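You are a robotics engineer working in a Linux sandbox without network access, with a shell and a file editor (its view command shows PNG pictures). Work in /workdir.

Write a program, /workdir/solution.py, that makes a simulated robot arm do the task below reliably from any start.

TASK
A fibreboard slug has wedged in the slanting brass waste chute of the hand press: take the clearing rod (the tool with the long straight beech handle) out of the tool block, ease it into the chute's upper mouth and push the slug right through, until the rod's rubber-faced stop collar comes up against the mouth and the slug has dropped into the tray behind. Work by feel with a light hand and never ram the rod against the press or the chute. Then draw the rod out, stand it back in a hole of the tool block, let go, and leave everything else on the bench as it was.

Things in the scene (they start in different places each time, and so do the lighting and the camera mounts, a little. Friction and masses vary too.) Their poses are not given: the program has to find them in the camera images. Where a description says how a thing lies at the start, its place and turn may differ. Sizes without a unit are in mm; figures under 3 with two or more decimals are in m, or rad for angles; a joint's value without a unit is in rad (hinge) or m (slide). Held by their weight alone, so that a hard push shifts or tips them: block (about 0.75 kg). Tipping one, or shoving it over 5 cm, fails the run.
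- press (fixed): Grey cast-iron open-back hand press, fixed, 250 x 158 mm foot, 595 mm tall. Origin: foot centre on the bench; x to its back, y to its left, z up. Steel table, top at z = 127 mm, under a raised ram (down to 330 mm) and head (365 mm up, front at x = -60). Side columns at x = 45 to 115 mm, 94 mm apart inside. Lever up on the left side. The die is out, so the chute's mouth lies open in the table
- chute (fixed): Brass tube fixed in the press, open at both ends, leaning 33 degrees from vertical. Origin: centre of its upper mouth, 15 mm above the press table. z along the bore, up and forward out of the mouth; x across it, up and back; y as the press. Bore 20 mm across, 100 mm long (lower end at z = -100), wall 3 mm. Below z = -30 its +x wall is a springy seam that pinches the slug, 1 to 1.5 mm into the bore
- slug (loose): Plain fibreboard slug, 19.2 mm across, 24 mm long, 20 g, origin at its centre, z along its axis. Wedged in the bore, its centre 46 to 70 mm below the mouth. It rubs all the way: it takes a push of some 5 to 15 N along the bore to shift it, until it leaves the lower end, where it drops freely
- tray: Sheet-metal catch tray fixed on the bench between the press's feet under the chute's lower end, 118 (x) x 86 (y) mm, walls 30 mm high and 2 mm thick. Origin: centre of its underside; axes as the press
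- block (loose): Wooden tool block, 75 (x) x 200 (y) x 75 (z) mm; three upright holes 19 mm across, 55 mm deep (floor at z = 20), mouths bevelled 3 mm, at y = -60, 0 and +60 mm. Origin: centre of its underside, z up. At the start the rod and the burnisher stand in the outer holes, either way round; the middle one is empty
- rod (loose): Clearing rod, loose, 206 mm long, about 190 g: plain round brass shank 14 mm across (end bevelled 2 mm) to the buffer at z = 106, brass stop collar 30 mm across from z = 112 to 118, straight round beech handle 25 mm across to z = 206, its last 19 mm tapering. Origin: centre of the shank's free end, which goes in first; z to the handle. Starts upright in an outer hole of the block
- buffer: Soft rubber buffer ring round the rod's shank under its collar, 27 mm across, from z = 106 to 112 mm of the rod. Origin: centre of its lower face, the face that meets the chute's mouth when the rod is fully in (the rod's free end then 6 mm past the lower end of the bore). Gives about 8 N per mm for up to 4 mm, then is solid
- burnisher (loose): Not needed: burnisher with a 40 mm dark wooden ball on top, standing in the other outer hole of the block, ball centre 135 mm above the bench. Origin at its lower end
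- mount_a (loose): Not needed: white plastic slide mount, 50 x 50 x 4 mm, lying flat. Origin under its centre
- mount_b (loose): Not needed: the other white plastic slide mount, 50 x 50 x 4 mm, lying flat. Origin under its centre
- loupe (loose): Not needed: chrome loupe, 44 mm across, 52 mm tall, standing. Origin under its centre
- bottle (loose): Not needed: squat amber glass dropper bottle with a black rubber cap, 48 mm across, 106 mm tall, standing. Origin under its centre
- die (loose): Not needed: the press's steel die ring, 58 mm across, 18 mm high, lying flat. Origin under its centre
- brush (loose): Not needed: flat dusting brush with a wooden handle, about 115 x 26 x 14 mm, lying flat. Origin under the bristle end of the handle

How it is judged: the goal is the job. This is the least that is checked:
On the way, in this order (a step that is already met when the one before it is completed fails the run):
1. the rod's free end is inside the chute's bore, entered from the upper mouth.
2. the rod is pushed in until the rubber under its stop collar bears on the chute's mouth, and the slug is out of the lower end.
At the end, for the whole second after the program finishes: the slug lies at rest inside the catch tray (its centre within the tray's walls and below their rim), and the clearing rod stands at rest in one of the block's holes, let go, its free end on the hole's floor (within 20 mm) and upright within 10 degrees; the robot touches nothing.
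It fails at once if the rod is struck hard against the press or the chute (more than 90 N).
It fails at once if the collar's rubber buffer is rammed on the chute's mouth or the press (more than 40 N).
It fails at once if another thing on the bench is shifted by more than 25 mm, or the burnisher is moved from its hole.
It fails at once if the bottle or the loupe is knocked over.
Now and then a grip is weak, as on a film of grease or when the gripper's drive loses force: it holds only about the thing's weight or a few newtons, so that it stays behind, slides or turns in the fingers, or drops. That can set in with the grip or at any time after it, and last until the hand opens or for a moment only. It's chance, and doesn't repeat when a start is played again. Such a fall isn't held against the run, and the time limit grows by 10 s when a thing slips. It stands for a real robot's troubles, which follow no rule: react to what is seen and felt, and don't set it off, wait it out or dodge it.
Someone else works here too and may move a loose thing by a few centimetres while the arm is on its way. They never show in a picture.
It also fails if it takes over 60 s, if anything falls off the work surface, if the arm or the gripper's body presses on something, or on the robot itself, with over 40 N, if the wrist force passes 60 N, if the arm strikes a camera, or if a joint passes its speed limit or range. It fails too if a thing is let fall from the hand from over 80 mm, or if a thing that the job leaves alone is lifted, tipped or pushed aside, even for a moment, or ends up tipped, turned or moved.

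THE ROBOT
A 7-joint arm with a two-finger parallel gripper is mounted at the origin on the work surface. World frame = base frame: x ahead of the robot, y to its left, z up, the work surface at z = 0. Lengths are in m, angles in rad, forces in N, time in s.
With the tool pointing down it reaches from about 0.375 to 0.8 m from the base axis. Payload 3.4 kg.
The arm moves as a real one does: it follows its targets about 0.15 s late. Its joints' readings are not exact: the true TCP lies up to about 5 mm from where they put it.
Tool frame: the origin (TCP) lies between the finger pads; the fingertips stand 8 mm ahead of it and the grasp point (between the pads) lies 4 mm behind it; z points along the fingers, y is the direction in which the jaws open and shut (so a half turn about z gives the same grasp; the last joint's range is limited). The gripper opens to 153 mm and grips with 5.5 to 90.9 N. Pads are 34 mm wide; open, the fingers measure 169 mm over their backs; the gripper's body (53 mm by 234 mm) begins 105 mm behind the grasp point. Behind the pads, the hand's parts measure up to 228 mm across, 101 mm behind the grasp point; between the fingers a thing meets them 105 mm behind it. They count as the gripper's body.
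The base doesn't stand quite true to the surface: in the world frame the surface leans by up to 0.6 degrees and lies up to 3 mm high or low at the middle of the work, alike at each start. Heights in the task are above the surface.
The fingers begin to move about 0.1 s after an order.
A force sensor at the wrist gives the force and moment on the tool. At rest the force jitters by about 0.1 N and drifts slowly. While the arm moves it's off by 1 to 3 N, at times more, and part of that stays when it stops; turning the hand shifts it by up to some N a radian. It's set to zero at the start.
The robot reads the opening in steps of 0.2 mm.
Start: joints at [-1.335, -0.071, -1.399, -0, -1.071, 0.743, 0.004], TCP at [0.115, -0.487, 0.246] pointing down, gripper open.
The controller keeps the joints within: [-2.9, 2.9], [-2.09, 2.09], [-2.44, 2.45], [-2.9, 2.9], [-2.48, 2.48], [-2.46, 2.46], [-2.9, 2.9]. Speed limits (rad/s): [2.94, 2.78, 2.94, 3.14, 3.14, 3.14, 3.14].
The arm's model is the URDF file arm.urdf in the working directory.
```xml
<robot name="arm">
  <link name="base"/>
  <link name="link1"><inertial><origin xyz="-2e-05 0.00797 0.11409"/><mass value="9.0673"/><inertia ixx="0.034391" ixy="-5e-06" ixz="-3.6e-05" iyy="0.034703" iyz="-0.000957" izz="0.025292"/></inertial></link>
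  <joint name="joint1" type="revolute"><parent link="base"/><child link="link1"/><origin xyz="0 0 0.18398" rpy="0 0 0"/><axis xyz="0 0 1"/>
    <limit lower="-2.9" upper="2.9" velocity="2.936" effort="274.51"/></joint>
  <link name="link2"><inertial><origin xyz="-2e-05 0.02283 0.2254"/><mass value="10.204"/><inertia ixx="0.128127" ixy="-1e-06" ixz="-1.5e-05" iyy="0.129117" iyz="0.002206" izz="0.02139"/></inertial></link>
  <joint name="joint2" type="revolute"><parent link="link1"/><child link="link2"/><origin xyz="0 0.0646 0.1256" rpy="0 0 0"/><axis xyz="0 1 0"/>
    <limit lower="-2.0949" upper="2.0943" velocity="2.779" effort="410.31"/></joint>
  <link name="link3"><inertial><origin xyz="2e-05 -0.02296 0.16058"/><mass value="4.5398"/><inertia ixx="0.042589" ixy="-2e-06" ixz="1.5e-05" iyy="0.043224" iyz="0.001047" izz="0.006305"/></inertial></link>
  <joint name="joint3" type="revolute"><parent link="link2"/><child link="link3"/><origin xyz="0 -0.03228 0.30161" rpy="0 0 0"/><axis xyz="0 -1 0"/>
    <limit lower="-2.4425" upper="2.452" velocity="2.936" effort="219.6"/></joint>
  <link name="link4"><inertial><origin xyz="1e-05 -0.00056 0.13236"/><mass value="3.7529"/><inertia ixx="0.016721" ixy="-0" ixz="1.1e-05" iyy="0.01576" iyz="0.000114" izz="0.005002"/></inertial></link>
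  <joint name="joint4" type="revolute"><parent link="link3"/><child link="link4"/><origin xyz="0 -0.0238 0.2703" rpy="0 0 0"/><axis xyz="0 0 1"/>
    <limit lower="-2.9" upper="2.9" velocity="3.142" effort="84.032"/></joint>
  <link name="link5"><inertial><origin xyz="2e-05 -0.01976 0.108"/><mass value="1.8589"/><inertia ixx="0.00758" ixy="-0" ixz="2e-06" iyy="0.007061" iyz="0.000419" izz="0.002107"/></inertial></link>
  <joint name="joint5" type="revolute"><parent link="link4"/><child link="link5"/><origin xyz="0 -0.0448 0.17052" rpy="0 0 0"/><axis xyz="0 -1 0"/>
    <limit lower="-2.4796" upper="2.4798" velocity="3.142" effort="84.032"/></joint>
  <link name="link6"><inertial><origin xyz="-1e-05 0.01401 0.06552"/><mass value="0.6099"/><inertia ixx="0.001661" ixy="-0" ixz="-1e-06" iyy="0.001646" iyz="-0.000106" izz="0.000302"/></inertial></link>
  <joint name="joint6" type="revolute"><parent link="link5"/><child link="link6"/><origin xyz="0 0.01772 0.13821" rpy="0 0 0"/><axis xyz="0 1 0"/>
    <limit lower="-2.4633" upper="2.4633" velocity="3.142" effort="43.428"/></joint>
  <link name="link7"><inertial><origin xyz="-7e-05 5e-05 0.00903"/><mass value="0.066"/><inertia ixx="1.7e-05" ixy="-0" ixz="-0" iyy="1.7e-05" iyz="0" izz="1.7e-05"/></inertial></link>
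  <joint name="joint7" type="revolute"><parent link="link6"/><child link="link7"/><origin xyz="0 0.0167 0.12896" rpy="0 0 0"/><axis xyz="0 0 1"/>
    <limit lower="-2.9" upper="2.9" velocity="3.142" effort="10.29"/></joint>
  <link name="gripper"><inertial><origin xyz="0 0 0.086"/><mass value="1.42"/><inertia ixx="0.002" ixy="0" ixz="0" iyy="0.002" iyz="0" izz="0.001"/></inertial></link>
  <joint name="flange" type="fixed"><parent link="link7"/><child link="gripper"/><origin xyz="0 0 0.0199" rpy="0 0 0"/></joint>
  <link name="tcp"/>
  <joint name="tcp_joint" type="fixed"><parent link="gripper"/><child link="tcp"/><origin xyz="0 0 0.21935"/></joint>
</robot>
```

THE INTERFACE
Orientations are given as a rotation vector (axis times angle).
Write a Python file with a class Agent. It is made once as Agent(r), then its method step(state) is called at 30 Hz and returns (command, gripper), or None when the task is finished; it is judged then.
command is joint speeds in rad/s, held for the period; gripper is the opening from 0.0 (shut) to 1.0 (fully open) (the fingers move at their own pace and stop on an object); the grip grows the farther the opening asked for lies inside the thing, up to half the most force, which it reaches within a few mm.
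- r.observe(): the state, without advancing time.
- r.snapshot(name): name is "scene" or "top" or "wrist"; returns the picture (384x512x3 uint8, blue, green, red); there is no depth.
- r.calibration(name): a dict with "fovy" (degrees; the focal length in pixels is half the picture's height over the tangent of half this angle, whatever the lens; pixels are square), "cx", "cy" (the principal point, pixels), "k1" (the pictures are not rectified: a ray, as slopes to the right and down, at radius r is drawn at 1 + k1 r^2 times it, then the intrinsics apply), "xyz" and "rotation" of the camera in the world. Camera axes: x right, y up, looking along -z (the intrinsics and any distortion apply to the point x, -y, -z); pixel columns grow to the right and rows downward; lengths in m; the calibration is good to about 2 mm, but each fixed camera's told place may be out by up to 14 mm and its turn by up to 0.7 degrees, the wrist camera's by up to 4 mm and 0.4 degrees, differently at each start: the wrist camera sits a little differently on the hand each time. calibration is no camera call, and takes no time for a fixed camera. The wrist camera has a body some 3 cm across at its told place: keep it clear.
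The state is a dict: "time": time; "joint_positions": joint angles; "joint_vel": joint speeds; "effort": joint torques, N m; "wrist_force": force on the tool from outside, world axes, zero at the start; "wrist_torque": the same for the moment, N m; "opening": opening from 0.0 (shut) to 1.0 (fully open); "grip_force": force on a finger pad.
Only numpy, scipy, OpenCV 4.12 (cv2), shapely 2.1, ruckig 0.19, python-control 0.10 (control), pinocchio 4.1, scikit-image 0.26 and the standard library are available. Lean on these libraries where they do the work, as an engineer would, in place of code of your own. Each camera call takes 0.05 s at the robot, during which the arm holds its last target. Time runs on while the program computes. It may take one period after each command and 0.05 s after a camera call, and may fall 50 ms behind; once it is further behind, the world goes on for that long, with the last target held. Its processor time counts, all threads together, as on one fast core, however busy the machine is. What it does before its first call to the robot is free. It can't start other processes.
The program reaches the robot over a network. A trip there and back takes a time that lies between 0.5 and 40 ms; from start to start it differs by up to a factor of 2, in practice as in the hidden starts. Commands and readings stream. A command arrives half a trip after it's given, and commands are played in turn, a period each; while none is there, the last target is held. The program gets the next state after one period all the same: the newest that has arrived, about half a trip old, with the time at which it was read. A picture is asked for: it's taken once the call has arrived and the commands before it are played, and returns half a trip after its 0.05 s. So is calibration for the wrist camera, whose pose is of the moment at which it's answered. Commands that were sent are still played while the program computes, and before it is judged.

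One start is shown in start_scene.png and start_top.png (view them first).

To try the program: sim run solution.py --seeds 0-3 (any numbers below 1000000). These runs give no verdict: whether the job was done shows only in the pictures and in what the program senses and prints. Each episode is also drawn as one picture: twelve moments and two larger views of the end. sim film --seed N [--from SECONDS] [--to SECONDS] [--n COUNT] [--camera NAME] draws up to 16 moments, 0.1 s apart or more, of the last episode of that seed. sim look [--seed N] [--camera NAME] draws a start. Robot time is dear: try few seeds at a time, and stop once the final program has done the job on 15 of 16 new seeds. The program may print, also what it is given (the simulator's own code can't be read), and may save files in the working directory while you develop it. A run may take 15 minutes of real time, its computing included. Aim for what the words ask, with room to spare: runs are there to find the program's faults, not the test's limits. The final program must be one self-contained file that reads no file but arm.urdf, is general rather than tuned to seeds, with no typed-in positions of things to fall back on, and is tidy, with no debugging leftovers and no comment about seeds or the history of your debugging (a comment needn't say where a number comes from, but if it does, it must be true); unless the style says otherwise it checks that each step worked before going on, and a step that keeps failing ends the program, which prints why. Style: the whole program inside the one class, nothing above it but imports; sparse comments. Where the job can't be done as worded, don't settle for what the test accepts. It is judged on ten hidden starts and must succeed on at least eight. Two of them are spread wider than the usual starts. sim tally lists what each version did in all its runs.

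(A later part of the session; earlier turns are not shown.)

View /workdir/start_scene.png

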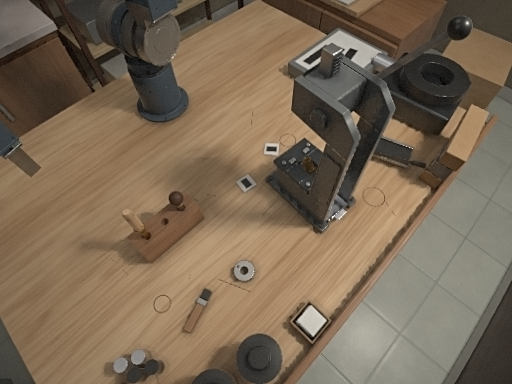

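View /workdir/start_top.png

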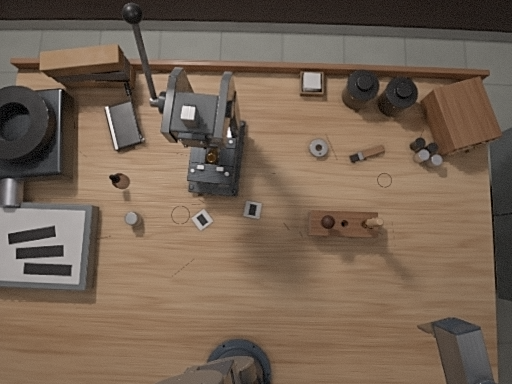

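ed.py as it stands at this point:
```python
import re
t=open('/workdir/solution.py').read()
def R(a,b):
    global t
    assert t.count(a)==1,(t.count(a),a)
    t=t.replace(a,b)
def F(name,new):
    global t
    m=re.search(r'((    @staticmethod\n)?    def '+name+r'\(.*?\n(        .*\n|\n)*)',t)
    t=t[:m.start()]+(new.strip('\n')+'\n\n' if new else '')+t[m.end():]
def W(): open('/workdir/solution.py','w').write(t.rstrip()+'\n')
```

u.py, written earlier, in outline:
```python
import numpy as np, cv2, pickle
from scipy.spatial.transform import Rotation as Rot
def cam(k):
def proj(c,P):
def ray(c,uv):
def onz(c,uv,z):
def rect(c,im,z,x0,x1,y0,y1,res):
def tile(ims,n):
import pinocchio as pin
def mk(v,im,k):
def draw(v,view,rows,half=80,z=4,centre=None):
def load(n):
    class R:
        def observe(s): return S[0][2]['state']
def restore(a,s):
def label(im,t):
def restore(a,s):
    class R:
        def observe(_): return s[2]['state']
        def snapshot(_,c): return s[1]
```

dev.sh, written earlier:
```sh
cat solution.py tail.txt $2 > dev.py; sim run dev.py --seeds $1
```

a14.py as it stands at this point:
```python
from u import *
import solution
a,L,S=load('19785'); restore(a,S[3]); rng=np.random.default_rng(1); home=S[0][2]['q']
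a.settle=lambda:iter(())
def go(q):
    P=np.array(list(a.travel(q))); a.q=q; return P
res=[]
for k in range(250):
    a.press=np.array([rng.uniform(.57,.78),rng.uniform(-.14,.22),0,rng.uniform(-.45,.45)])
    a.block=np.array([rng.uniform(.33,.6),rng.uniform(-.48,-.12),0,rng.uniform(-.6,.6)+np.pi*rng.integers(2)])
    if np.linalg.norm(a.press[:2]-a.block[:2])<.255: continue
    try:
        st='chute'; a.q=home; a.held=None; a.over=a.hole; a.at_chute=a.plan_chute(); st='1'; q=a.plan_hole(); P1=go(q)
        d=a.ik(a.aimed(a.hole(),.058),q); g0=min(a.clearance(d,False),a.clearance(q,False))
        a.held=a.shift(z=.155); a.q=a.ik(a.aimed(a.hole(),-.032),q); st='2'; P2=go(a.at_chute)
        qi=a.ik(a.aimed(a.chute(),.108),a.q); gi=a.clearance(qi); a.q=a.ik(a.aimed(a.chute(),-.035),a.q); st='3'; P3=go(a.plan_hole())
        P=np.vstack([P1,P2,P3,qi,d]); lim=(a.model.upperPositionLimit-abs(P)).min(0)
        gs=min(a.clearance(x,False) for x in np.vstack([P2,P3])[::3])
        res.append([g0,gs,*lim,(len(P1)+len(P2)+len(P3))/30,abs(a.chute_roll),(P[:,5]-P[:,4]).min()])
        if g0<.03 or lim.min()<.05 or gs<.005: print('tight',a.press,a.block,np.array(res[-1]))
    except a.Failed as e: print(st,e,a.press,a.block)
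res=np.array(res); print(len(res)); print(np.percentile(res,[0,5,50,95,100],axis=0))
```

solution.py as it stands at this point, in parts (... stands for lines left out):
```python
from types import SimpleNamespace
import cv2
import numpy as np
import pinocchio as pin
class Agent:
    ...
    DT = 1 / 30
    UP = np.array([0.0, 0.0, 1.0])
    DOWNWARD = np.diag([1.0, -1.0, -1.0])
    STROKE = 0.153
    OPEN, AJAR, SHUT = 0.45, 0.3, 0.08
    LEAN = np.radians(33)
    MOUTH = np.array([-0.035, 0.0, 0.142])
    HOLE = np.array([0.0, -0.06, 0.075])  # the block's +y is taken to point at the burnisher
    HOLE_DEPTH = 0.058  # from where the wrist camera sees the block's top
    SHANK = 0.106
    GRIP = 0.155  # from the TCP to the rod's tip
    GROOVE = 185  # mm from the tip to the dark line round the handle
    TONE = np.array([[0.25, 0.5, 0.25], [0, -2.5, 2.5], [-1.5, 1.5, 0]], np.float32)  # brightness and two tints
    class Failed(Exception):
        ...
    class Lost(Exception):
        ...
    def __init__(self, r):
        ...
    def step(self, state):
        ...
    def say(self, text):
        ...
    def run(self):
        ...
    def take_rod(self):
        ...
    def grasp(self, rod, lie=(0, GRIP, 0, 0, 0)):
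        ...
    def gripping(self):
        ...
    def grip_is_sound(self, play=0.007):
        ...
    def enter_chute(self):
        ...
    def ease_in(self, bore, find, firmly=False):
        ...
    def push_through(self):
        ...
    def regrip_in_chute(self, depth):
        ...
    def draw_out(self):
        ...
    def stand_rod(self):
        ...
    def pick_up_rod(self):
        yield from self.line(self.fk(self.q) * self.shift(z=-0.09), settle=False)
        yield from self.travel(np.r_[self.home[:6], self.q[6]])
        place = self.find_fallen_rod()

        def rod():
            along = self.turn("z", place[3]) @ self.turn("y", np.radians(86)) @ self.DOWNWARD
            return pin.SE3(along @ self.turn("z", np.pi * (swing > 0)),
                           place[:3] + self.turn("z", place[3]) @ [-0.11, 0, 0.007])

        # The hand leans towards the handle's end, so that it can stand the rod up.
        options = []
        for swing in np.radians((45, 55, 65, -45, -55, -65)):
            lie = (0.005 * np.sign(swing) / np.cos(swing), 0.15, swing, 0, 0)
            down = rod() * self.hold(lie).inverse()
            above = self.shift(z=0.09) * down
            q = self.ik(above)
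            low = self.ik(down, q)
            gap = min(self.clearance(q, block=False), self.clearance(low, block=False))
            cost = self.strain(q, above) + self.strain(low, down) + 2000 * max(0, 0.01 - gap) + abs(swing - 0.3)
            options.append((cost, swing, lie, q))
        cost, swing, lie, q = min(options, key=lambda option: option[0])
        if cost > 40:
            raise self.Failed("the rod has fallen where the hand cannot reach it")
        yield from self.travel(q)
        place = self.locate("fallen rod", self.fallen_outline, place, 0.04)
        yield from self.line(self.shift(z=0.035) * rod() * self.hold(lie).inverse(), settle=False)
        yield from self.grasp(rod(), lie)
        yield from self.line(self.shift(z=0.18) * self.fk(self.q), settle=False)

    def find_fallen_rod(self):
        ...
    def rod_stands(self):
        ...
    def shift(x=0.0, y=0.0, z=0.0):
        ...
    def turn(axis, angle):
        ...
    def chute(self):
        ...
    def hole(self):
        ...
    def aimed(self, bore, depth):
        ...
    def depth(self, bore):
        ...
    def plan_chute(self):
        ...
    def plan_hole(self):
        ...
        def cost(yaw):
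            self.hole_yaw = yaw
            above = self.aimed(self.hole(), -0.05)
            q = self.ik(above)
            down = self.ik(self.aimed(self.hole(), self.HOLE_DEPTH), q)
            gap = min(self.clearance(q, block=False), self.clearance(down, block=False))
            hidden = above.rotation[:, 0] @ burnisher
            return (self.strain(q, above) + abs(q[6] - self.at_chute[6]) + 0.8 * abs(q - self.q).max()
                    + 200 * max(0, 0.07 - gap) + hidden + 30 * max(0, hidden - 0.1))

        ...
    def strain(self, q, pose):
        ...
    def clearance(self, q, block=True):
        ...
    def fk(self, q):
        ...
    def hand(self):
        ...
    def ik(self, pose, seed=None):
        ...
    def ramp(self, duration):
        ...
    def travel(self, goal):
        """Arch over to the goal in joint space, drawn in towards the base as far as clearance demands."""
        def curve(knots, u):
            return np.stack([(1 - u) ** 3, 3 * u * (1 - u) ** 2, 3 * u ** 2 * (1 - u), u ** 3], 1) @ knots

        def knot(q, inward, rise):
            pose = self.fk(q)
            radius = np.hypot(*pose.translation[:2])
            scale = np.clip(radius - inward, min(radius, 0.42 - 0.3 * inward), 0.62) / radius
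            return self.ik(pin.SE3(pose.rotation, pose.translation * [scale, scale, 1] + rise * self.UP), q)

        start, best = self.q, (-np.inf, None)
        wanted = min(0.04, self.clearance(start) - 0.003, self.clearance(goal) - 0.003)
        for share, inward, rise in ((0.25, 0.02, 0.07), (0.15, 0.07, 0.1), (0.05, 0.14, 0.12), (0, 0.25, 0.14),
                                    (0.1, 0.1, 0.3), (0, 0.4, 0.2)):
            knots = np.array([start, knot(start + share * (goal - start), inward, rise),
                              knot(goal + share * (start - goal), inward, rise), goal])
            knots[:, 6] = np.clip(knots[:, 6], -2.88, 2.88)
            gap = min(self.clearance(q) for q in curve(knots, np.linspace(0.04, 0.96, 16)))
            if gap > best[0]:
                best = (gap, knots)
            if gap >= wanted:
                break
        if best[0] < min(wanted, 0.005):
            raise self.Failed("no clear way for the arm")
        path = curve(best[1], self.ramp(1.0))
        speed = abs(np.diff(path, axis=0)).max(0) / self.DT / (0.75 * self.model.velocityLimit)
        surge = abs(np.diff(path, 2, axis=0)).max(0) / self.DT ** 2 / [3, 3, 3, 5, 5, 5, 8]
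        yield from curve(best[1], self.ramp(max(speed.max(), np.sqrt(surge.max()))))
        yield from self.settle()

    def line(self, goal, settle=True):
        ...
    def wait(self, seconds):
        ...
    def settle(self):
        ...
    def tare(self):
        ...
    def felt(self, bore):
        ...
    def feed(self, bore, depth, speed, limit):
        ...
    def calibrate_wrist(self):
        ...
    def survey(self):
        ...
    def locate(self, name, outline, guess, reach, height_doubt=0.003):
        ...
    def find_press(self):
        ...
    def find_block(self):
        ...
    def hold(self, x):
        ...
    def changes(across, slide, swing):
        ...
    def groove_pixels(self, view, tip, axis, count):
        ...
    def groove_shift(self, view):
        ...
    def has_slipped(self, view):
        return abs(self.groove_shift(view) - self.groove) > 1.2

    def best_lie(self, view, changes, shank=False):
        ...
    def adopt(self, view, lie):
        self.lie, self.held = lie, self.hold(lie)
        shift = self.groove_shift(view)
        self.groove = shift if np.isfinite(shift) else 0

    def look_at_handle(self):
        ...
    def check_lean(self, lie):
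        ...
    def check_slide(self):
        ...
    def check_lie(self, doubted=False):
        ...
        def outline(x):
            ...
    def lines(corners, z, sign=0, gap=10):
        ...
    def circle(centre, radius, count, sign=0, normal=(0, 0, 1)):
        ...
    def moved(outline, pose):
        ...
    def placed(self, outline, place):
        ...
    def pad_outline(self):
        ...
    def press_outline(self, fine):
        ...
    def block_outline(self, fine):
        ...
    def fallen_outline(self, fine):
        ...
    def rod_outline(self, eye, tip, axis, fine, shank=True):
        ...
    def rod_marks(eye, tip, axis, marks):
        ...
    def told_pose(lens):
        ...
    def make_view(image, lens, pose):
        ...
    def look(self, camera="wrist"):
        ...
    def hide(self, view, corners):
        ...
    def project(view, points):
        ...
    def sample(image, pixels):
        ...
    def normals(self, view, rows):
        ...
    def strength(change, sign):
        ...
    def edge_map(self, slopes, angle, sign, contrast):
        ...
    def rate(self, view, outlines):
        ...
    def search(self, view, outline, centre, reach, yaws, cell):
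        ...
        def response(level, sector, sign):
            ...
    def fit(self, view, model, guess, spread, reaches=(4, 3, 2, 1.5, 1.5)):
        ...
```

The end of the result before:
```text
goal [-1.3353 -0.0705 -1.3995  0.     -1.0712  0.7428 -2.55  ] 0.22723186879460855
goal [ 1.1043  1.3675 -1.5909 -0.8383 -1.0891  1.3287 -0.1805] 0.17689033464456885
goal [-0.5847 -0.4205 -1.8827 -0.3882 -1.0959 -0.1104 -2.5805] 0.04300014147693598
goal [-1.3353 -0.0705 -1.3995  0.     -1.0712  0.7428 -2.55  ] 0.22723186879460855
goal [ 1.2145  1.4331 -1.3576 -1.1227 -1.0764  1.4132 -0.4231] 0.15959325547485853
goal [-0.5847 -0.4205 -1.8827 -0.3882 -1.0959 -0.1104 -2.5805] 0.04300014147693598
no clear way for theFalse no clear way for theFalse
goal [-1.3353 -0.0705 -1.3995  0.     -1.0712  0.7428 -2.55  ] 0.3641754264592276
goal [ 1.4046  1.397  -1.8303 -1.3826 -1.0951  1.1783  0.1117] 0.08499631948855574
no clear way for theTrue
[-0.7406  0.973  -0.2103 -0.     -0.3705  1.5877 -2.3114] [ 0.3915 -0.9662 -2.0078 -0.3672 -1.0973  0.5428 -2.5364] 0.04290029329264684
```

```bash
cd /workdir; python - <<'E'
from ed import *
R("np.pi * (swing > 0)","np.pi * (swing < 0)")
R("            q += move / max(1, abs(move).max() / 0.3)\n","            q += move / max(1, abs(move).max() / 0.3)\n            q[2] = min(q[2], -0.03)\n")
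R("        least = np.inf\n","        least = (points[:, 2] - balls[:, 3])[balls[:, 3] > 0.02].min()\n")
R("from the press, the block and the clutter.","from the press and the block, and of the hand's body\n        from the bench.")
R("            knots[:, 6] = np.clip(knots[:, 6], -2.88, 2.88)\n","            knots[1:3] = np.clip(knots[1:3], self.model.lowerPositionLimit + 0.1, self.model.upperPositionLimit - 0.1)\n")
R("        speed = (target - self.q) / self.DT","        target = np.clip(target, self.model.lowerPositionLimit + 0.03, self.model.upperPositionLimit - 0.03)\n        speed = (target - self.q) / self.DT")
W()
E
python a15.py 1; python a14.py; cat >> a15.py <<'E'
cl=a.clearance
def c(q,block=True): x=cl(q,block); print(round(x,3),a.fk(q).translation,q); return x
a.q=a.ik(a.aimed(a.hole(),-.032),a.q); a.clearance=c
try: list(a.travel(a.at_chute))
except Exception as e: print(e)
E
python a15.py | tail -50
```

```text
the rod has fallen wTrue ok
Counter({'ok': 53, 'the rod has fallen wTrue': 38, 'no clear way for theFalse': 6, 'no clear way for theTrue': 3})
ok
[-0.7406  0.973  -0.2103 -0.     -0.3705  1.5877 -2.3114] [ 0.3915 -0.9662 -2.0078 -0.3672 -1.0973  0.5428 -2.5364] 0.04290029329264684
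2 no clear way for the arm [ 0.5797 -0.0771  0.     -0.2774] [ 0.475  -0.3176  0.      0.5488]
2 no clear way for the arm [ 0.581  -0.0639  0.     -0.326 ] [ 0.5956 -0.479   0.     -0.161 ]
2 no clear way for the arm [ 0.5947 -0.0547  0.     -0.3978] [ 0.5925 -0.3949  0.     -0.1354]
213
[[ 0.0482  0.0075  1.5647  1.0044  0.2953  2.264   1.3815  0.8976  0.1406  3.2333  0.      0.9976]
 [ 0.0746  0.0135  1.5647  1.1596  0.386   2.3005  1.382   1.2629  0.15    3.5333  0.      1.0031]
 [ 0.2395  0.0137  1.5648  1.4719  0.6771  2.5617  1.3857  1.534   0.26    5.7333  0.      1.0771]
 [ 0.262   0.0143  1.5648  1.8078  0.9043  2.8748  1.3925  1.5807  0.8261  7.68    0.3491  1.2622]
 [ 0.262   0.0148  1.5649  1.9579  1.0012  2.8986  1.3971  1.5814  1.0677 10.0667  0.4189  1.355 ]]
0.06 [ 0.4275 -0.0149  0.3478] [ 0.4001 -0.9512 -1.9646 -0.3749 -1.0957  0.5809 -2.5307]
0.043 [ 0.5728 -0.5203  0.2881] [-0.7335  0.8535 -0.3331 -0.0026 -0.5055  1.4477 -2.3118]
0.018 [ 0.5586 -0.4797  0.3276] [-0.6979  0.6965 -0.4561 -0.0161 -0.5959  1.3823 -2.3146]
0.048 [ 0.5474 -0.4274  0.3643] [-0.6363  0.535  -0.5819 -0.0394 -0.6769  1.321  -2.3197]
0.083 [ 0.5354 -0.3683  0.3965] [-0.5534  0.3715 -0.7094 -0.0706 -0.7489  1.2632 -2.327 ]
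0.062 [ 0.5201 -0.3073  0.4226] [-0.4537  0.2079 -0.8375 -0.1078 -0.8125  1.208  -2.3364]
0.002 [ 0.5008 -0.249   0.4419] [-0.3419  0.0465 -0.9652 -0.1493 -0.8681  1.1549 -2.3476]
-0.046 [ 0.4785 -0.1969  0.4542] [-0.2227 -0.1104 -1.0913 -0.1931 -0.9162  1.1032 -2.3604]
-0.043 [ 0.4555 -0.1531  0.4597] [-0.1006 -0.2609 -1.2147 -0.2375 -0.9574  1.0522 -2.3748]
0.004 [ 0.4346 -0.1178  0.459 ] [ 0.0198 -0.4026 -1.3344 -0.2804 -0.9921  1.0013 -2.3905]
0.03 [ 0.4179 -0.0902  0.4531] [ 0.1339 -0.5334 -1.4491 -0.3202 -1.0209  0.9498 -2.4074]
0.035 [ 0.4067 -0.0685  0.4429] [ 0.2369 -0.6511 -1.5579 -0.3549 -1.0442  0.897  -2.4253]
0.044 [ 0.4014 -0.0509  0.4294] [ 0.3243 -0.7536 -1.6597 -0.3827 -1.0626  0.8423 -2.4439]
0.049 [ 0.4014 -0.0361  0.413 ] [ 0.3916 -0.8386 -1.7532 -0.4018 -1.0765  0.7849 -2.4632]
0.053 [ 0.4058 -0.024   0.3943] [ 0.434  -0.904  -1.8375 -0.4102 -1.0864  0.7243 -2.483 ]
0.06 [ 0.4137 -0.0153  0.3729] [ 0.4469 -0.9477 -1.9114 -0.4061 -1.0928  0.6598 -2.5031]
0.061 [ 0.424  -0.0118  0.3485] [ 0.4258 -0.9673 -1.9738 -0.3878 -1.0963  0.5907 -2.5232]
0.047 [ 0.5889 -0.5257  0.2989] [-0.7225  0.9322 -0.2334 -0.0078 -0.3775  1.5876 -2.318 ]
0.047 [ 0.5952 -0.4951  0.3546] [-0.6786  0.8816 -0.2206 -0.0264 -0.3102  1.6974 -2.3315]
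0.092 [ 0.602  -0.4531  0.4081] [-0.6177  0.81   -0.2312 -0.0517 -0.2763  1.7669 -2.3486]
0.134 [ 0.6069 -0.4027  0.4583] [-0.5426  0.7198 -0.2639 -0.0824 -0.2719  1.7999 -2.3685]
0.09 [ 0.6076 -0.3471  0.5037] [-0.4564  0.6136 -0.3173 -0.1171 -0.293   1.7999 -2.3904]
0.05 [ 0.602  -0.2894  0.5428] [-0.362   0.4939 -0.39   -0.1545 -0.3357  1.7702 -2.4135]
0.025 [ 0.5895 -0.2333  0.5743] [-0.2622  0.3631 -0.4806 -0.1933 -0.396   1.7146 -2.4371]
-0.017 [ 0.5705 -0.182   0.5965] [-0.16    0.2239 -0.5879 -0.232  -0.47    1.6364 -2.4605]
-0.006 [ 0.5466 -0.1379  0.6082] [-0.0583  0.0786 -0.7104 -0.2694 -0.5537  1.5392 -2.4827]
-0.031 [ 0.5205 -0.1023  0.6086] [ 0.04   -0.0703 -0.8469 -0.3041 -0.6433  1.4266 -2.5032]
-0.038 [ 0.4948 -0.0754  0.5973] [ 0.1319 -0.2201 -0.9958 -0.3348 -0.7347  1.3021 -2.521 ]
-0.036 [ 0.4722 -0.056   0.5744] [ 0.2145 -0.3685 -1.1559 -0.36   -0.824   1.1691 -2.5355]
-0.021 [ 0.4544 -0.0423  0.5403] [ 0.2849 -0.5129 -1.3258 -0.3785 -0.9073  1.0313 -2.5458]
-0.011 [ 0.4421 -0.0323  0.4957] [ 0.3401 -0.6508 -1.5041 -0.3889 -0.9806  0.8921 -2.5513]
0.005 [ 0.4351 -0.0242  0.4413] [ 0.3774 -0.7796 -1.6896 -0.3899 -1.0401  0.755  -2.5511]
0.041 [ 0.4323 -0.0173  0.3774] [ 0.3936 -0.897  -1.8807 -0.38   -1.0817  0.6237 -2.5445]
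0.035 [ 0.565  -0.5111  0.3064] [-0.7307  0.8101 -0.3593 -0.0042 -0.5118  1.4596 -2.3106]
0.049 [ 0.5389 -0.4528  0.3652] [-0.6814  0.5996 -0.5124 -0.0252 -0.6098  1.4147 -2.308 ]
0.105 [ 0.5151 -0.3829  0.4122] [-0.5971  0.3994 -0.6574 -0.0613 -0.6961  1.3755 -2.3042]
0.082 [ 0.4893 -0.3104  0.4476] [-0.4847  0.2102 -0.7947 -0.109  -0.7715  1.3402 -2.3001]
0.019 [ 0.4602 -0.2427  0.4723] [-0.3513  0.0326 -0.9247 -0.1653 -0.8368  1.3073 -2.2964]
-0.03 [ 0.429  -0.185   0.4876] [-0.204  -0.1328 -1.0476 -0.2269 -0.8926  1.2752 -2.2938]
0.0 [ 0.399  -0.1398  0.4951] [-0.0497 -0.2853 -1.1639 -0.2905 -0.9397  1.242  -2.2931]
0.049 [ 0.3737 -0.1065  0.4961] [ 0.1045 -0.4242 -1.2737 -0.3529 -0.9789  1.2063 -2.2951]
0.09 [ 0.3559 -0.0827  0.4921] [ 0.2515 -0.549  -1.3776 -0.411  -1.0109  1.1663 -2.3005]
0.099 [ 0.347  -0.0649  0.4841] [ 0.3844 -0.659  -1.4757 -0.4615 -1.0365  1.1204 -2.3101]
0.092 [ 0.3464 -0.0501  0.4728] [ 0.4961 -0.7535 -1.5685 -0.5011 -1.0564  1.0669 -2.3247]
0.081 [ 0.3528 -0.0361  0.4584] [ 0.5796 -0.8319 -1.6562 -0.5267 -1.0713  1.0041 -2.3449]
0.07 [ 0.3644 -0.0226  0.4407] [ 0.6277 -0.8935 -1.7392 -0.535  -1.082   0.9305 -2.3717]
0.063 [ 0.3797 -0.0109  0.4187] [ 0.6336 -0.9378 -1.8179 -0.5229 -1.0892  0.8444 -2.4056]
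0.063 [ 0.3976 -0.0037  0.3912] [ 0.5902 -0.9641 -1.8925 -0.487  -1.0938  0.7441 -2.4476]
0.064 [ 0.4178 -0.0052  0.3569] [ 0.4903 -0.9716 -1.9634 -0.4242 -1.0963  0.6279 -2.4983]
no clear way for the arm
```

```bash
cd /workdir; python - <<'E'
from ed import *
R("(0.1, 0.1, 0.3), (0, 0.4, 0.2)):","(0, 0.45, 0.08), (-0.25, 0.45, 0.1), (0.1, 0.1, 0.3), (-0.1, 0.4, 0.3)):")
R("(45, 55, 65, -45, -55, -65)","(45, 55, 65, 72, -45, -55, -65, -72)")
W()
E
sed -i '/^cl=a.clearance/,$d' a15.py; python a15.py 1; python a14.py | head -4
sed -i "s/^PLAN = .*/PLAN = {'28724': 'K', '39805': 'K', '19785': 'K'}/; s/K=free and far > .13/K=free and far > .06/" inj.txt; sh dev.sh 7,8,11 inj.txt
```

```text
the rod has fallen wTrue ok
Counter({'ok': 79, 'the rod has fallen wTrue': 19, 'no clear way for theTrue': 1, 'no clear way for theFalse': 1})
ok
[-0.7406  0.973  -0.2103 -0.     -0.3705  1.5877 -2.3114] [ 0.3915 -0.9662 -2.0078 -0.3672 -1.0973  0.5428 -2.5364] 0.04290029329264684
2 no clear way for the arm [ 0.5797 -0.0771  0.     -0.2774] [ 0.475  -0.3176  0.      0.5488]
2 no clear way for the arm [ 0.581  -0.0639  0.     -0.326 ] [ 0.5956 -0.479   0.     -0.161 ]
2 no clear way for the arm [ 0.5947 -0.0547  0.     -0.3978] [ 0.5925 -0.3949  0.     -0.1354]
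213
seed 7: ran (25.57 s, 0.99 s of it while the program computed)
  peaks (forces smoothed over 0.04 s; joint_speed as a share of its limit): {'wrist_N': 5.87, 'joint_speed': 0.75}
  printed:
    log 28724
       search [ 0.656  0.099  0.    -0.14 ] 0.51
       search [ 0.518 -0.378  0.     0.07 ] 0.58
      5.6 s     adopt 5 [-1.5, 155.0, -0.6, 0.0, 0.0] r0.38 g0.0
       INJECT K 8.4
       WEAK True 8.5 0.0
      9.2 s  the rod has left the hand
       WEAK False 9.3 0.0
       search [ 0.339 -0.276  0.     2.234] 0.57
     15.5 s     fallen rod 8 [351.1, -271.1, 0.9, 122.6] r0.53 s0.73
     18.2 s     adopt 9 [9.2, 150.0, 69.4, 0.0, 0.0] r0.39 ginf
     21.4 s     adopt 12 [9.2, 150.3, 66.4, -0.5, 0.1] r0.38 ginf
     24.1 s  stopped: the wrist camera does not show the block
seed 8: ran (13.17 s, 0.5 s of it while the program computed)
  peaks (forces smoothed over 0.04 s; joint_speed as a share of its limit): {'wrist_N': 5.31, 'joint_speed': 0.72}
  printed:
    log 39805
       search [0.707 0.024 0.    0.14 ] 0.56
       search [ 0.362 -0.357  0.     3.072] 0.61
      4.9 s     adopt 5 [1.5, 155.0, 0.6, 0.0, 0.0] r0.39 g-1.0
       INJECT K 7.3
       WEAK True 7.5 0.0
      8.2 s  the rod has left the hand
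       WEAK False 8.2 0.0
       search [ 0.495 -0.045  0.     1.676] 0.52
     11.6 s  stopped: the rod has fallen where the hand cannot reach it
seed 11: ran (14.68 s, 0.51 s of it while the program computed)
  peaks (forces smoothed over 0.04 s; joint_speed as a share of its limit): {'wrist_N': 5.33, 'joint_speed': 0.75}
  printed:
    log 19785
       search [ 0.674 -0.03   0.    -0.279] 0.48
       search [ 0.419 -0.426  0.     0.209] 0.6
      5.8 s     adopt 5 [-1.0, 155.0, -0.4, 0.0, 0.0] r0.38 g0.1
       INJECT K 8.6
       WEAK True 8.8 0.0
      9.4 s  the rod has left the hand
       WEAK False 9.5 0.0
       search [ 0.18  -0.201  0.     1.117] 0.42
     13.2 s  stopped: the rod has fallen where the hand cannot reach it
seed 7 drawn, picture: /workdir/pics/film_44_7.png
seed 8 drawn, picture: /workdir/pics/film_44_8.png
seed 11 drawn, picture: /workdir/pics/film_44_11.png
3 run
```

```bash
cd /workdir; python -c "
from u import *
a,L,S=load('28724'); o=[S[i][1] for i in (8,9,12,13,-1)]+[load('39805')[2][-1][1]]; cv2.imwrite('d/raw.png',tile(o,3))
a,L,S=load('19785'); restore(a,S[3]); home=S[0][2]['q']
a.press=np.array([.581,-.0639,0,-.326]); a.block=np.array([.5956,-.479,0,-.161]); a.q=home; a.held=None; a.at_chute=a.plan_chute(); a.q=a.plan_hole(); a.held=a.shift(z=.155)
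a.q=a.ik(a.aimed(a.hole(),-.032),a.q); cl=a.clearance; G=[]
def c(q,block=True): x=cl(q,block); G.append(x); return x
a.clearance=c
try: list(a.travel(a.at_chute))
except Exception as e: print(e)
print((np.array(G[2:]).reshape(-1,16)*1e3).round())
"
```

View /workdir/d/raw.png

```text
no clear way for the arm
[[ 32.   8.  40.  68.  52.   1. -37. -66. -65. -63. -30. -14.   2.  16.  31.  53.]
 [ 38.  12.  44.  77.  58.   4. -40. -48. -48. -18.  -8.   6.  18.  33.  45.  58.]
 [ 43.  16.  39.  71.  72.  13. -36. -51. -44.   1.   6.  18.  28.  40.  51.  60.]
 [ 43.  18.  48.  83.  62.   2. -46. -43.   4.  30.  35.  44.  49.  53.  60.  61.]
 [ 32.  43. 100.  49. -14.   0.  61. 110. 146. 147. 130. 114. 100.  85.  69.  54.]
 [ 47.  39.  86. 108.  46. -11.  44.  96. 113. 101.  89.  79.  70.  62.  54.  49.]
 [ 47.  47.  92. 134.  90.  50.  25. -17.  -6. -31. -38. -36. -21. -11.   5.  41.]
 [ 41.  57. 120.  74.  -1.  -3.  37.  91. 133. 129. 115.  98.  80.  61.  53.  65.]]
```

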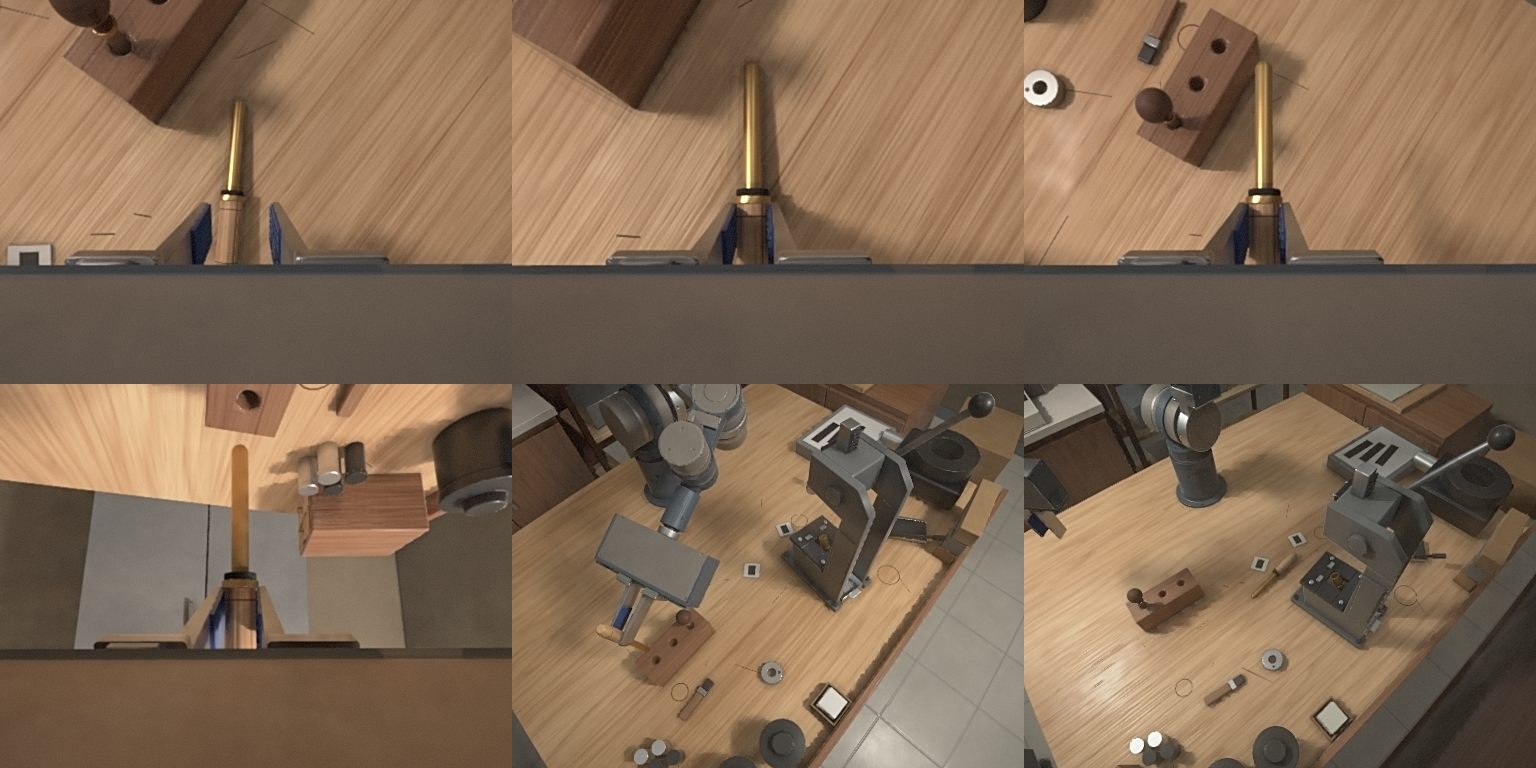

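```bash
cd /workdir; python - <<'E'
from ed import *
import ed
i=ed.t.index("        for share, inward, rise in"); j=ed.t.index("            knots[1:3]")
ed.t=ed.t[:i]+'''        for shares, inward, rise in self.ARCHES:
            knots = np.array([start, *(knot(start + s * (goal - start), inward, rise) for s in shares), goal])
'''+ed.t[j:]
R("    TONE =","""    # Routes, most direct first: how far along the way their two knots lie, and how far inwards and up.
    ARCHES = [((0.25, 0.75), 0.02, 0.07), ((0.15, 0.85), 0.07, 0.1), ((0.05, 0.95), 0.14, 0.12), ((0, 1), 0.25, 0.14),
              ((0, 1), 0.4, 0.1), ((0, 0.3), 0.4, 0.1), ((0.7, 1), 0.4, 0.1), ((0.1, 0.9), 0.1, 0.3), ((0, 1), 0.4, 0.3)]
    TONE =""")
R("            hidden = above.rotation[:, 0] @ burnisher\n","""            hidden = self.hole().rotation[:, 0] @ burnisher
            if self.held is not None and self.lie[2] > 0.35:
                hidden = abs(hidden) - 0.5  # a tilted hand sees the block best from its long side
""")
R('''        shift = self.groove_shift(view)
        self.groove = shift if np.isfinite(shift) else 0
''','''        self.groove = self.groove_shift(view)
''')
R("return abs(self.groove_shift(view) - self.groove) > 1.2","return not np.isclose(self.groove_shift(view), self.groove, atol=1.2)")
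W()
E
sed -i 's/a.held=a.shift(z=.155);/a.held=a.shift(z=.155); a.lie=np.zeros(5);/' a14.py; python a14.py; sh dev.sh 7 inj.txt
```

```bash
cd /workdir; sed -n 1,400p solution.py
```

```text
216
[[ 0.0482  0.0075  1.5647  1.0044  0.2953  2.2316  1.3815  0.8754  0.1406  3.2333  0.      0.9976]
 [ 0.0747  0.0135  1.5647  1.1052  0.3761  2.2552  1.382   1.2041  0.1501  3.5333  0.      1.0031]
 [ 0.2382  0.0136  1.5648  1.4818  0.6708  2.5632  1.3856  1.5338  0.2614  5.7833  0.      1.0787]
 [ 0.262   0.0143  1.5648  1.8074  0.9029  2.8743  1.3923  1.5807  0.8227  7.6333  0.3491  1.2616]
 [ 0.262   0.0148  1.5649  1.9579  1.0012  2.8986  1.3971  1.5814  1.0677 10.0667  0.4189  1.355 ]]
seed 7: stopped at 60.00 s: out of time (60.0 s, 0.81 s of it while the program computed)
  peaks (forces smoothed over 0.04 s; joint_speed as a share of its limit): {'wrist_N': 13.92, 'joint_speed': 0.76}
  printed:
    log 28724
       search [ 0.656  0.099  0.    -0.14 ] 0.51
       search [ 0.518 -0.378  0.     0.07 ] 0.58
      5.6 s     adopt 5 [-1.5, 155.0, -0.6, 0.0, 0.0] r0.39 g0.1
       INJECT K 8.4
       WEAK True 8.5 0.0
      9.2 s  the rod has left the hand
       WEAK False 9.2 0.0
       search [ 0.408 -0.168  0.     1.745] 0.54
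     17.1 s     fallen rod 8 [425.5, -162.2, 0.4, 97.6] r0.46 s0.73
     19.7 s     adopt 9 [8.1, 150.0, 45.4, 0.0, 0.0] r0.36 g-4.0
     22.9 s     adopt 12 [7.9, 152.8, 43.6, 0.7, -0.1] r0.44 g0.2
     35.2 s  rod on the hole's floor at 57.4 mm
       stands 0.43
     41.6 s     adopt 21 [-2.0, 155.0, -0.7, 0.0, 0.0] r0.37 g0.0
     56.5 s  collar on the mouth at 105.8 mm with 13 N
seed 7 drawn, picture: /workdir/pics/film_45_7.png
1 run
```

```text
from types import SimpleNamespace

import cv2
import numpy as np
import pinocchio as pin


class Agent:
    """Clears the press's chute with the rod and stands the rod back in its block.

    A place is (x, y, z, yaw). The frames of the rod (at its tip) and of the bores (at their mouths) have z
    pointing the way the rod goes in. Methods that move the arm are generators of joint targets.
    """

    DT = 1 / 30
    UP = np.array([0.0, 0.0, 1.0])
    DOWNWARD = np.diag([1.0, -1.0, -1.0])
    STROKE = 0.153
    OPEN, AJAR, SHUT = 0.45, 0.3, 0.08
    LEAN = np.radians(33)
    MOUTH = np.array([-0.035, 0.0, 0.142])
    HOLE = np.array([0.0, -0.06, 0.075])  # the block's +y is taken to point at the burnisher
    HOLE_DEPTH = 0.058  # from where the wrist camera sees the block's top
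    SHANK = 0.106
    GRIP = 0.155  # from the TCP to the rod's tip
    GROOVE = 185  # mm from the tip to the dark line round the handle
    # Routes, most direct first: how far along the way their two knots lie, and how far inwards and up.
    ARCHES = [((0.25, 0.75), 0.02, 0.07), ((0.15, 0.85), 0.07, 0.1), ((0.05, 0.95), 0.14, 0.12), ((0, 1), 0.25, 0.14),
              ((0, 1), 0.4, 0.1), ((0, 0.3), 0.4, 0.1), ((0.7, 1), 0.4, 0.1), ((0.1, 0.9), 0.1, 0.3), ((0, 1), 0.4, 0.3)]
    TONE = np.array([[0.25, 0.5, 0.25], [0, -2.5, 2.5], [-1.5, 1.5, 0]], np.float32)  # brightness and two tints

    class Failed(Exception):
        pass

    class Lost(Exception):
        pass

    def __init__(self, r):
        cv2.setNumThreads(1)
        self.r = r
        self.model = pin.buildModelFromUrdf("arm.urdf")
        self.data = self.model.createData()
        self.tcp = self.model.getFrameId("tcp")
        self.state = r.observe()
        self.q = self.home = np.array(self.state["joint_positions"])
        self.jaws = self.OPEN
        self.held = None  # the rod's frame in the tool's
        self.over = self.hole  # the bore that the rod would rest in if it left the hand
        self.cleared = False
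        self.job = self.run()

    def step(self, state):
        self.state = state
        try:
            lost = self.held is not None and not self.gripping()
            target = self.job.throw(self.Lost()) if lost else next(self.job)
        except StopIteration:
            return None
        except self.Failed as why:
            self.say(f"stopped: {why}")
            return None
        target = np.clip(target, self.model.lowerPositionLimit + 0.03, self.model.upperPositionLimit - 0.03)
        speed = (target - self.q) / self.DT
        speed /= max(1, (abs(speed) / (0.85 * self.model.velocityLimit)).max())
        self.q = self.q + speed * self.DT
        return speed, self.jaws

    def say(self, text):
        print(f"{self.state['time']:5.1f} s  {text}")

    # The job

    def run(self):
        self.calibrate_wrist()
        self.survey()
        for _ in range(6):
            try:
                if self.over is None:
                    yield from self.pick_up_rod()
                else:
                    if self.over == self.hole:
                        yield from self.take_rod()
                    else:
                        yield from self.regrip_in_chute(self.SHANK if self.cleared else 0.045)
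                    if self.over == self.chute or not self.cleared and (yield from self.enter_chute()):
                        yield from self.push_through()
                        yield from self.draw_out()
                yield from self.stand_rod()
                if self.cleared:
                    self.say("done")
                    return
            except self.Lost:
                self.say("the rod has left the hand")
                self.held = None
                self.jaws = self.AJAR
                yield from self.wait(0.5)
        raise self.Failed("the rod keeps slipping")

    def take_rod(self):
        self.jaws = self.OPEN
        yield from self.travel(self.plan_hole())
        self.find_block()
        for _ in range(4):
            before = self.hole()
            yield from self.line(before * self.shift(z=-0.175))
            self.find_block()
            if np.linalg.norm(self.hole().translation[:2] - before.translation[:2]) < 0.008:
                break
        else:
            raise self.Failed("the block does not stay in one place")
        for _ in range(4):
            yield from self.grasp(self.hole() * self.shift(z=self.HOLE_DEPTH))
            yield from self.line(self.shift(z=0.03) * self.fk(self.q))
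            self.check_slide()
            if self.grip_is_sound():
                yield from self.line(self.shift(z=0.06) * self.fk(self.q), settle=False)
                return
            yield from self.tare()
            yield from self.feed(self.hole(), self.HOLE_DEPTH - 0.005, 0.04, 5)
        raise self.Failed("the rod stays behind in the block")

    def grasp(self, rod, lie=(0, GRIP, 0, 0, 0)):
        """Take hold of the rod, which is expected at that frame."""
        self.held = None
        if self.jaws == self.SHUT:
            self.say(f"poor grip ({self.state['grip_force']:.0f} N): gripping afresh")
            self.jaws = self.AJAR
            yield from self.wait(0.3)
        yield from self.line(rod * self.hold(lie).inverse())
        self.jaws = self.SHUT
        yield from self.wait(0.6)
        self.q = np.array(self.state["joint_positions"])
        if not self.gripping():
            self.over = None
            raise self.Lost
        self.check_lean(np.array(lie, float))

    def gripping(self):
        return self.state["opening"] * self.STROKE > 0.0135

    def grip_is_sound(self, play=0.007):
        slip = np.linalg.norm(self.held.translation - self.as_grasped.translation)
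        return slip < play and self.state["grip_force"] > 30

    def enter_chute(self):
        self.over = None
        yield from self.travel(self.ik(self.aimed(self.chute(), -0.07), self.at_chute))
        return (yield from self.ease_in(self.chute, self.find_press, firmly=True))

    def ease_in(self, bore, find, firmly=False):
        """True once the tip is inside the bore, False if a firm grip is wanted and the rod has slipped."""
        nudge = np.zeros(3)
        find()
        for attempt, blind in enumerate(([0, 0], [0.0035, 0], [-0.007, 0], [0.0035, 0.003], [0, -0.006], [0, 0.003])):
            yield from self.check_lie(doubted=attempt == 1 and not nudge.any())
            if firmly and not self.grip_is_sound(0.02):
                self.say(f"poor grip ({self.state['grip_force']:.0f} N): back to the block to grip afresh")
                return False
            margin = 0.008 if np.linalg.norm(self.held.translation - self.GRIP * self.UP) < 0.02 else 0.018
            yield from self.line(self.aimed(bore(), -margin - 0.01))
            find()
            if self.has_slipped(self.look("hand")):
                continue
            self.aim = aim = bore() * self.shift(*nudge)
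            yield from self.line(self.aimed(aim, -margin))
            yield from self.tare()
            if (yield from self.feed(aim, margin, 0.009, 4)):
                self.over, self.as_grasped = bore, self.held
                return True
            depth, side = self.depth(aim), self.felt(aim)[:2]
            self.say(f"the tip met the rim at {depth * 1000:.0f} mm")
            if abs(depth - 0.002) > 0.005:
                # The tip is nearer or farther along the camera's line of sight than it seemed.
                sight = -self.held.actInv(self.mount.translation)
                nudge += sight / sight[2] * (depth - 0.002)
            else:
                nudge[:2] += 0.0025 * side / np.linalg.norm(side) if np.linalg.norm(side) > 2 else blind
            yield from self.feed(aim, depth - 0.025, 0.05, 20)
        raise self.Failed(f"the rod does not find its way into the {bore.__name__}")

    def push_through(self):
        bore, drag, speed, slow_from = self.chute(), 0, 0.025, 0.097
        for _ in range(4):
            stopped = False
            if self.depth(bore) < slow_from - 0.01:
                yield from self.feed(bore, slow_from, speed, 21)
                drag = max(drag, self.resistance)
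                self.check_slide()
            if self.grip_is_sound():
                # Far enough to seat the rod even if it slides back until its collar meets the fingertips.
                stopped = not (yield from self.feed(bore, self.lie[1] - 0.016, 0.006, np.clip(drag + 6, 12, 26)))
                yield from self.wait(0.3)
                self.check_slide()
            if not self.grip_is_sound():
                yield from self.regrip_in_chute(min(self.depth(bore), self.SHANK))
                drag, speed, slow_from = max(drag, 14), 0.018, 0.082  # drag and depth are less certain now
            elif stopped and self.depth(bore) > slow_from:
                break
            else:
                drag = self.resistance
        else:
            raise self.Failed("the collar does not come up against the mouth")
        self.say(f"collar on the mouth at {self.depth(bore) * 1000:.1f} mm with {self.resistance:.0f} N")
        self.cleared = True
        # The stop tells the rod's reach better than the camera does.
        short = self.SHANK + 0.001 - self.depth(bore)
        if abs(short) > 0.004:
            self.check_lean(self.lie + [0, short, 0, 0, 0])

    def regrip_in_chute(self, depth):
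        # Let go, the rod sinks within the bore's play, and tips over the lip if less than half of it is in.
        tilt = 0.004 / max(depth, 0.03) if depth < 0.085 else 0
        unroll = pin.SE3(self.turn("z", -self.chute_roll), np.zeros(3))
        sunk = unroll * pin.SE3(self.turn("y", tilt), np.array([-0.003, 0, 0])) * unroll.inverse()
        yield from self.grasp(self.chute() * sunk * self.shift(z=depth))
        yield from self.line(self.aimed(self.chute(), self.depth(self.chute()) - 0.003))

    def draw_out(self):
        for _ in range(3):
            if not (yield from self.feed(self.chute(), 0.06, 0.07, 25)):
                break
            self.check_slide()
            if self.grip_is_sound(0.01):
                if (yield from self.feed(self.chute(), -0.035, 0.09, 25)):
                    return
                break
            yield from self.push_through()
        raise self.Failed("the rod does not come out of the chute")

    def stand_rod(self):
        yield from self.check_lie()
        for _ in range(3):
            self.over = None
            yield from self.travel(self.plan_hole())
            yield from self.ease_in(self.hole, self.find_block)
            hole = self.aim
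            if (yield from self.feed(hole, self.HOLE_DEPTH - 0.009, 0.03, 6)):
                yield from self.feed(hole, self.HOLE_DEPTH + 0.02, 0.008, 3)
            self.check_slide()
            if abs(self.depth(hole) - self.HOLE_DEPTH) < 0.016:
                break
            yield from self.feed(hole, -0.03, 0.05, 10)
        else:
            raise self.Failed("the rod does not reach the hole's floor")
        self.say(f"rod on the hole's floor at {self.depth(hole) * 1000:.1f} mm")
        self.held = None
        self.jaws = self.OPEN
        yield from self.wait(0.5)
        yield from self.line(self.shift(z=0.095) * self.fk(self.q))
        if not self.rod_stands():
            raise self.Lost

    def pick_up_rod(self):
        yield from self.line(self.fk(self.q) * self.shift(z=-0.09), settle=False)
        yield from self.travel(np.r_[self.home[:6], self.q[6]])
        place = self.find_fallen_rod()

        def rod():
            along = self.turn("z", place[3]) @ self.turn("y", np.radians(86)) @ self.DOWNWARD
            return pin.SE3(along @ self.turn("z", np.pi * (swing < 0)),
                           place[:3] + self.turn("z", place[3]) @ [-0.11, 0, 0.007])

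        # The hand leans towards the handle's end, so that it can stand the rod up.
        options = []
        for swing in np.radians((45, 55, 65, 72, -45, -55, -65, -72)):
            lie = (0.005 * np.sign(swing) / np.cos(swing), 0.15, swing, 0, 0)
            down = rod() * self.hold(lie).inverse()
            above = self.shift(z=0.09) * down
            q = self.ik(above)
            low = self.ik(down, q)
            gap = min(self.clearance(q, block=False), self.clearance(low, block=False))
            cost = self.strain(q, above) + self.strain(low, down) + 2000 * max(0, 0.01 - gap) + abs(swing - 0.3)
            options.append((cost, swing, lie, q))
        cost, swing, lie, q = min(options, key=lambda option: option[0])
        if cost > 40:
            raise self.Failed("the rod has fallen where the hand cannot reach it")
        yield from self.travel(q)
        place = self.locate("fallen rod", self.fallen_outline, place, 0.04)
        yield from self.line(self.shift(z=0.035) * rod() * self.hold(lie).inverse(), settle=False)
        yield from self.grasp(rod(), lie)
        yield from self.line(self.shift(z=0.18) * self.fk(self.q), settle=False)

    def find_fallen_rod(self):
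        for camera, before in self.first_views.items():
            view = self.look(camera)
            view.light = view.light / before.light
            place, score = self.search(view, self.fallen_outline(False), (0.48, -0.12), (0.3, 0.6),
                                       np.radians(np.arange(0, 360, 4)), 0.003)
            if score > 0.3:
                return place
        raise self.Failed("the rod is not to be seen on the bench")

    def rod_stands(self):
        view, foot = self.look(), self.hole().act(self.HOLE_DEPTH * self.UP)
        lean = np.linspace(-0.11, 0.11, 23)
        axis = np.stack(np.meshgrid(lean, lean, -1.0), -1).reshape(-1, 3)
        return self.rate(view, self.rod_outline(view.eye, foot, axis, True)).max() > 0.25

    # Frames and planning

    @staticmethod
    def shift(x=0.0, y=0.0, z=0.0):
        return pin.SE3(np.eye(3), np.array([x, y, z], float))

    @staticmethod
    def turn(axis, angle):
        return pin.utils.rotate(axis, float(angle))

    def chute(self):
        yaw = self.turn("z", self.press[3])
        return pin.SE3(yaw @ self.turn("y", -self.LEAN) @ self.DOWNWARD @ self.turn("z", self.chute_roll),
                       self.press[:3] + yaw @ self.MOUTH)

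    def hole(self):
        return pin.SE3(self.turn("z", self.hole_yaw) @ self.DOWNWARD,
                       self.block[:3] + self.turn("z", self.block[3]) @ self.HOLE)

    def aimed(self, bore, depth):
        """The hand's pose that puts the rod on a bore's axis with its tip at that depth."""
        return bore * self.shift(z=depth) * (self.shift(z=self.GRIP) if self.held is None else self.held).inverse()

    def depth(self, bore):
        return bore.actInv(self.hand() * self.held).translation[2]

    def plan_chute(self):
        # The camera goes on the robot's side of the rod, away from the head, as far as the last joint allows.
        for roll in sorted(range(-28, 29, 4), key=abs):
            self.chute_roll = np.radians(roll)
            outer = self.ik(self.aimed(self.chute(), -0.07))
            inner = self.ik(self.aimed(self.chute(), self.SHANK), outer)
            if max(abs(outer[6]), abs(inner[6])) < 2.76:
                return outer
        raise self.Failed("the chute is out of the arm's range")

    def plan_hole(self):
        """Turn the hand about the hole so that it is clear of the press and its camera sees the block."""
        burnisher = self.turn("z", self.block[3])[:, 1]

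        def cost(yaw):
            self.hole_yaw = yaw
            above = self.aimed(self.hole(), -0.05)
            q = self.ik(above)
            down = self.ik(self.aimed(self.hole(), self.HOLE_DEPTH), q)
            gap = min(self.clearance(q, block=False), self.clearance(down, block=False))
            hidden = self.hole().rotation[:, 0] @ burnisher
            if self.held is not None and self.lie[2] > 0.35:
                hidden = abs(hidden) - 0.5  # a tilted hand sees the block best from its long side
            return (self.strain(q, above) + abs(q[6] - self.at_chute[6]) + 0.8 * abs(q - self.q).max()
                    + 200 * max(0, 0.07 - gap) + hidden + 30 * max(0, hidden - 0.1))

        self.hole_yaw = min(np.radians(np.arange(0, 360, 15)), key=cost)
        return self.ik(self.aimed(self.hole(), -0.05))

    def strain(self, q, pose):
        """A penalty for joints near their limits or short of the pose."""
        miss = np.linalg.norm(self.fk(q).translation - pose.translation)
        return 200 * max(0, (abs(q) + 0.22 - self.model.upperPositionLimit).max()) + 2000 * miss

    def clearance(self, q, block=True):
        """Least distance of the hand, its camera and the rod from the press and the block, and of the hand's body
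        from the bench."""
        pose = self.fk(q)
        balls = [(0, y, z, 0.04) for y in (-0.09, -0.045, 0, 0.045, 0.09) for z in (-0.13, -0.17)]
        balls += [(0, y, z, 0.02) for y in (-0.04, 0.04) for z in (-0.005, -0.04, -0.08)]
        balls += [(*self.mount.translation, 0.025), (0, 0, -0.26, 0.05), (0, 0, -0.37, 0.07)]
        if self.held is not None:
            balls += [(*self.held.act(-s * self.UP), 0.012) for s in (0.005, 0.04, 0.08, 0.12)]
        balls = np.array(balls)
        points = balls[:, :3] @ pose.rotation.T + pose.translation
        boxes = [(self.press, (-0.125, -0.08, 0), (0.125, 0.08, 0.15)),
                 (self.press, (0.035, -0.07, 0), (0.12, 0.07, 0.4)),
                 (self.press, (-0.065, -0.08, 0.33), (0.12, 0.11, 0.6))]
        if block:
            boxes += [(self.block, (-0.07, -0.13, 0), (0.07, 0.13, 0.075)),
                      (self.block, (-0.05, 0.01, 0), (0.05, 0.11, 0.155))]
            if self.held is None and self.over == self.hole:
                boxes += [(self.block, (-0.05, -0.11, 0), (0.05, -0.01, 0.226))]
        least = (points[:, 2] - balls[:, 3])[balls[:, 3] > 0.02].min()
        for place, low, high in boxes:
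            local = (points - place[:3]) @ self.turn("z", place[3])
            out = np.maximum(low - local, local - high)
            gap = np.linalg.norm(np.maximum(out, 0), axis=1) + np.minimum(out.max(1), 0)
            least = min(least, (gap - balls[:, 3]).min())
        return least

    # Motion

    def fk(self, q):
        pin.framesForwardKinematics(self.model, self.data, q)
        return self.data.oMf[self.tcp].copy()

    def hand(self):
        return self.fk(np.array(self.state["joint_positions"]))

    def ik(self, pose, seed=None):
        x, y, _ = pose.translation
        q = np.array([np.arctan2(y, x), 0, -1.4, 0, -1.07, 0.7, 0]) if seed is None else seed.copy()
        if seed is None:
            q[6] = np.arctan2(*(self.fk(q).rotation.T @ pose.rotation)[1::-1, 0])
        for _ in range(40):
```

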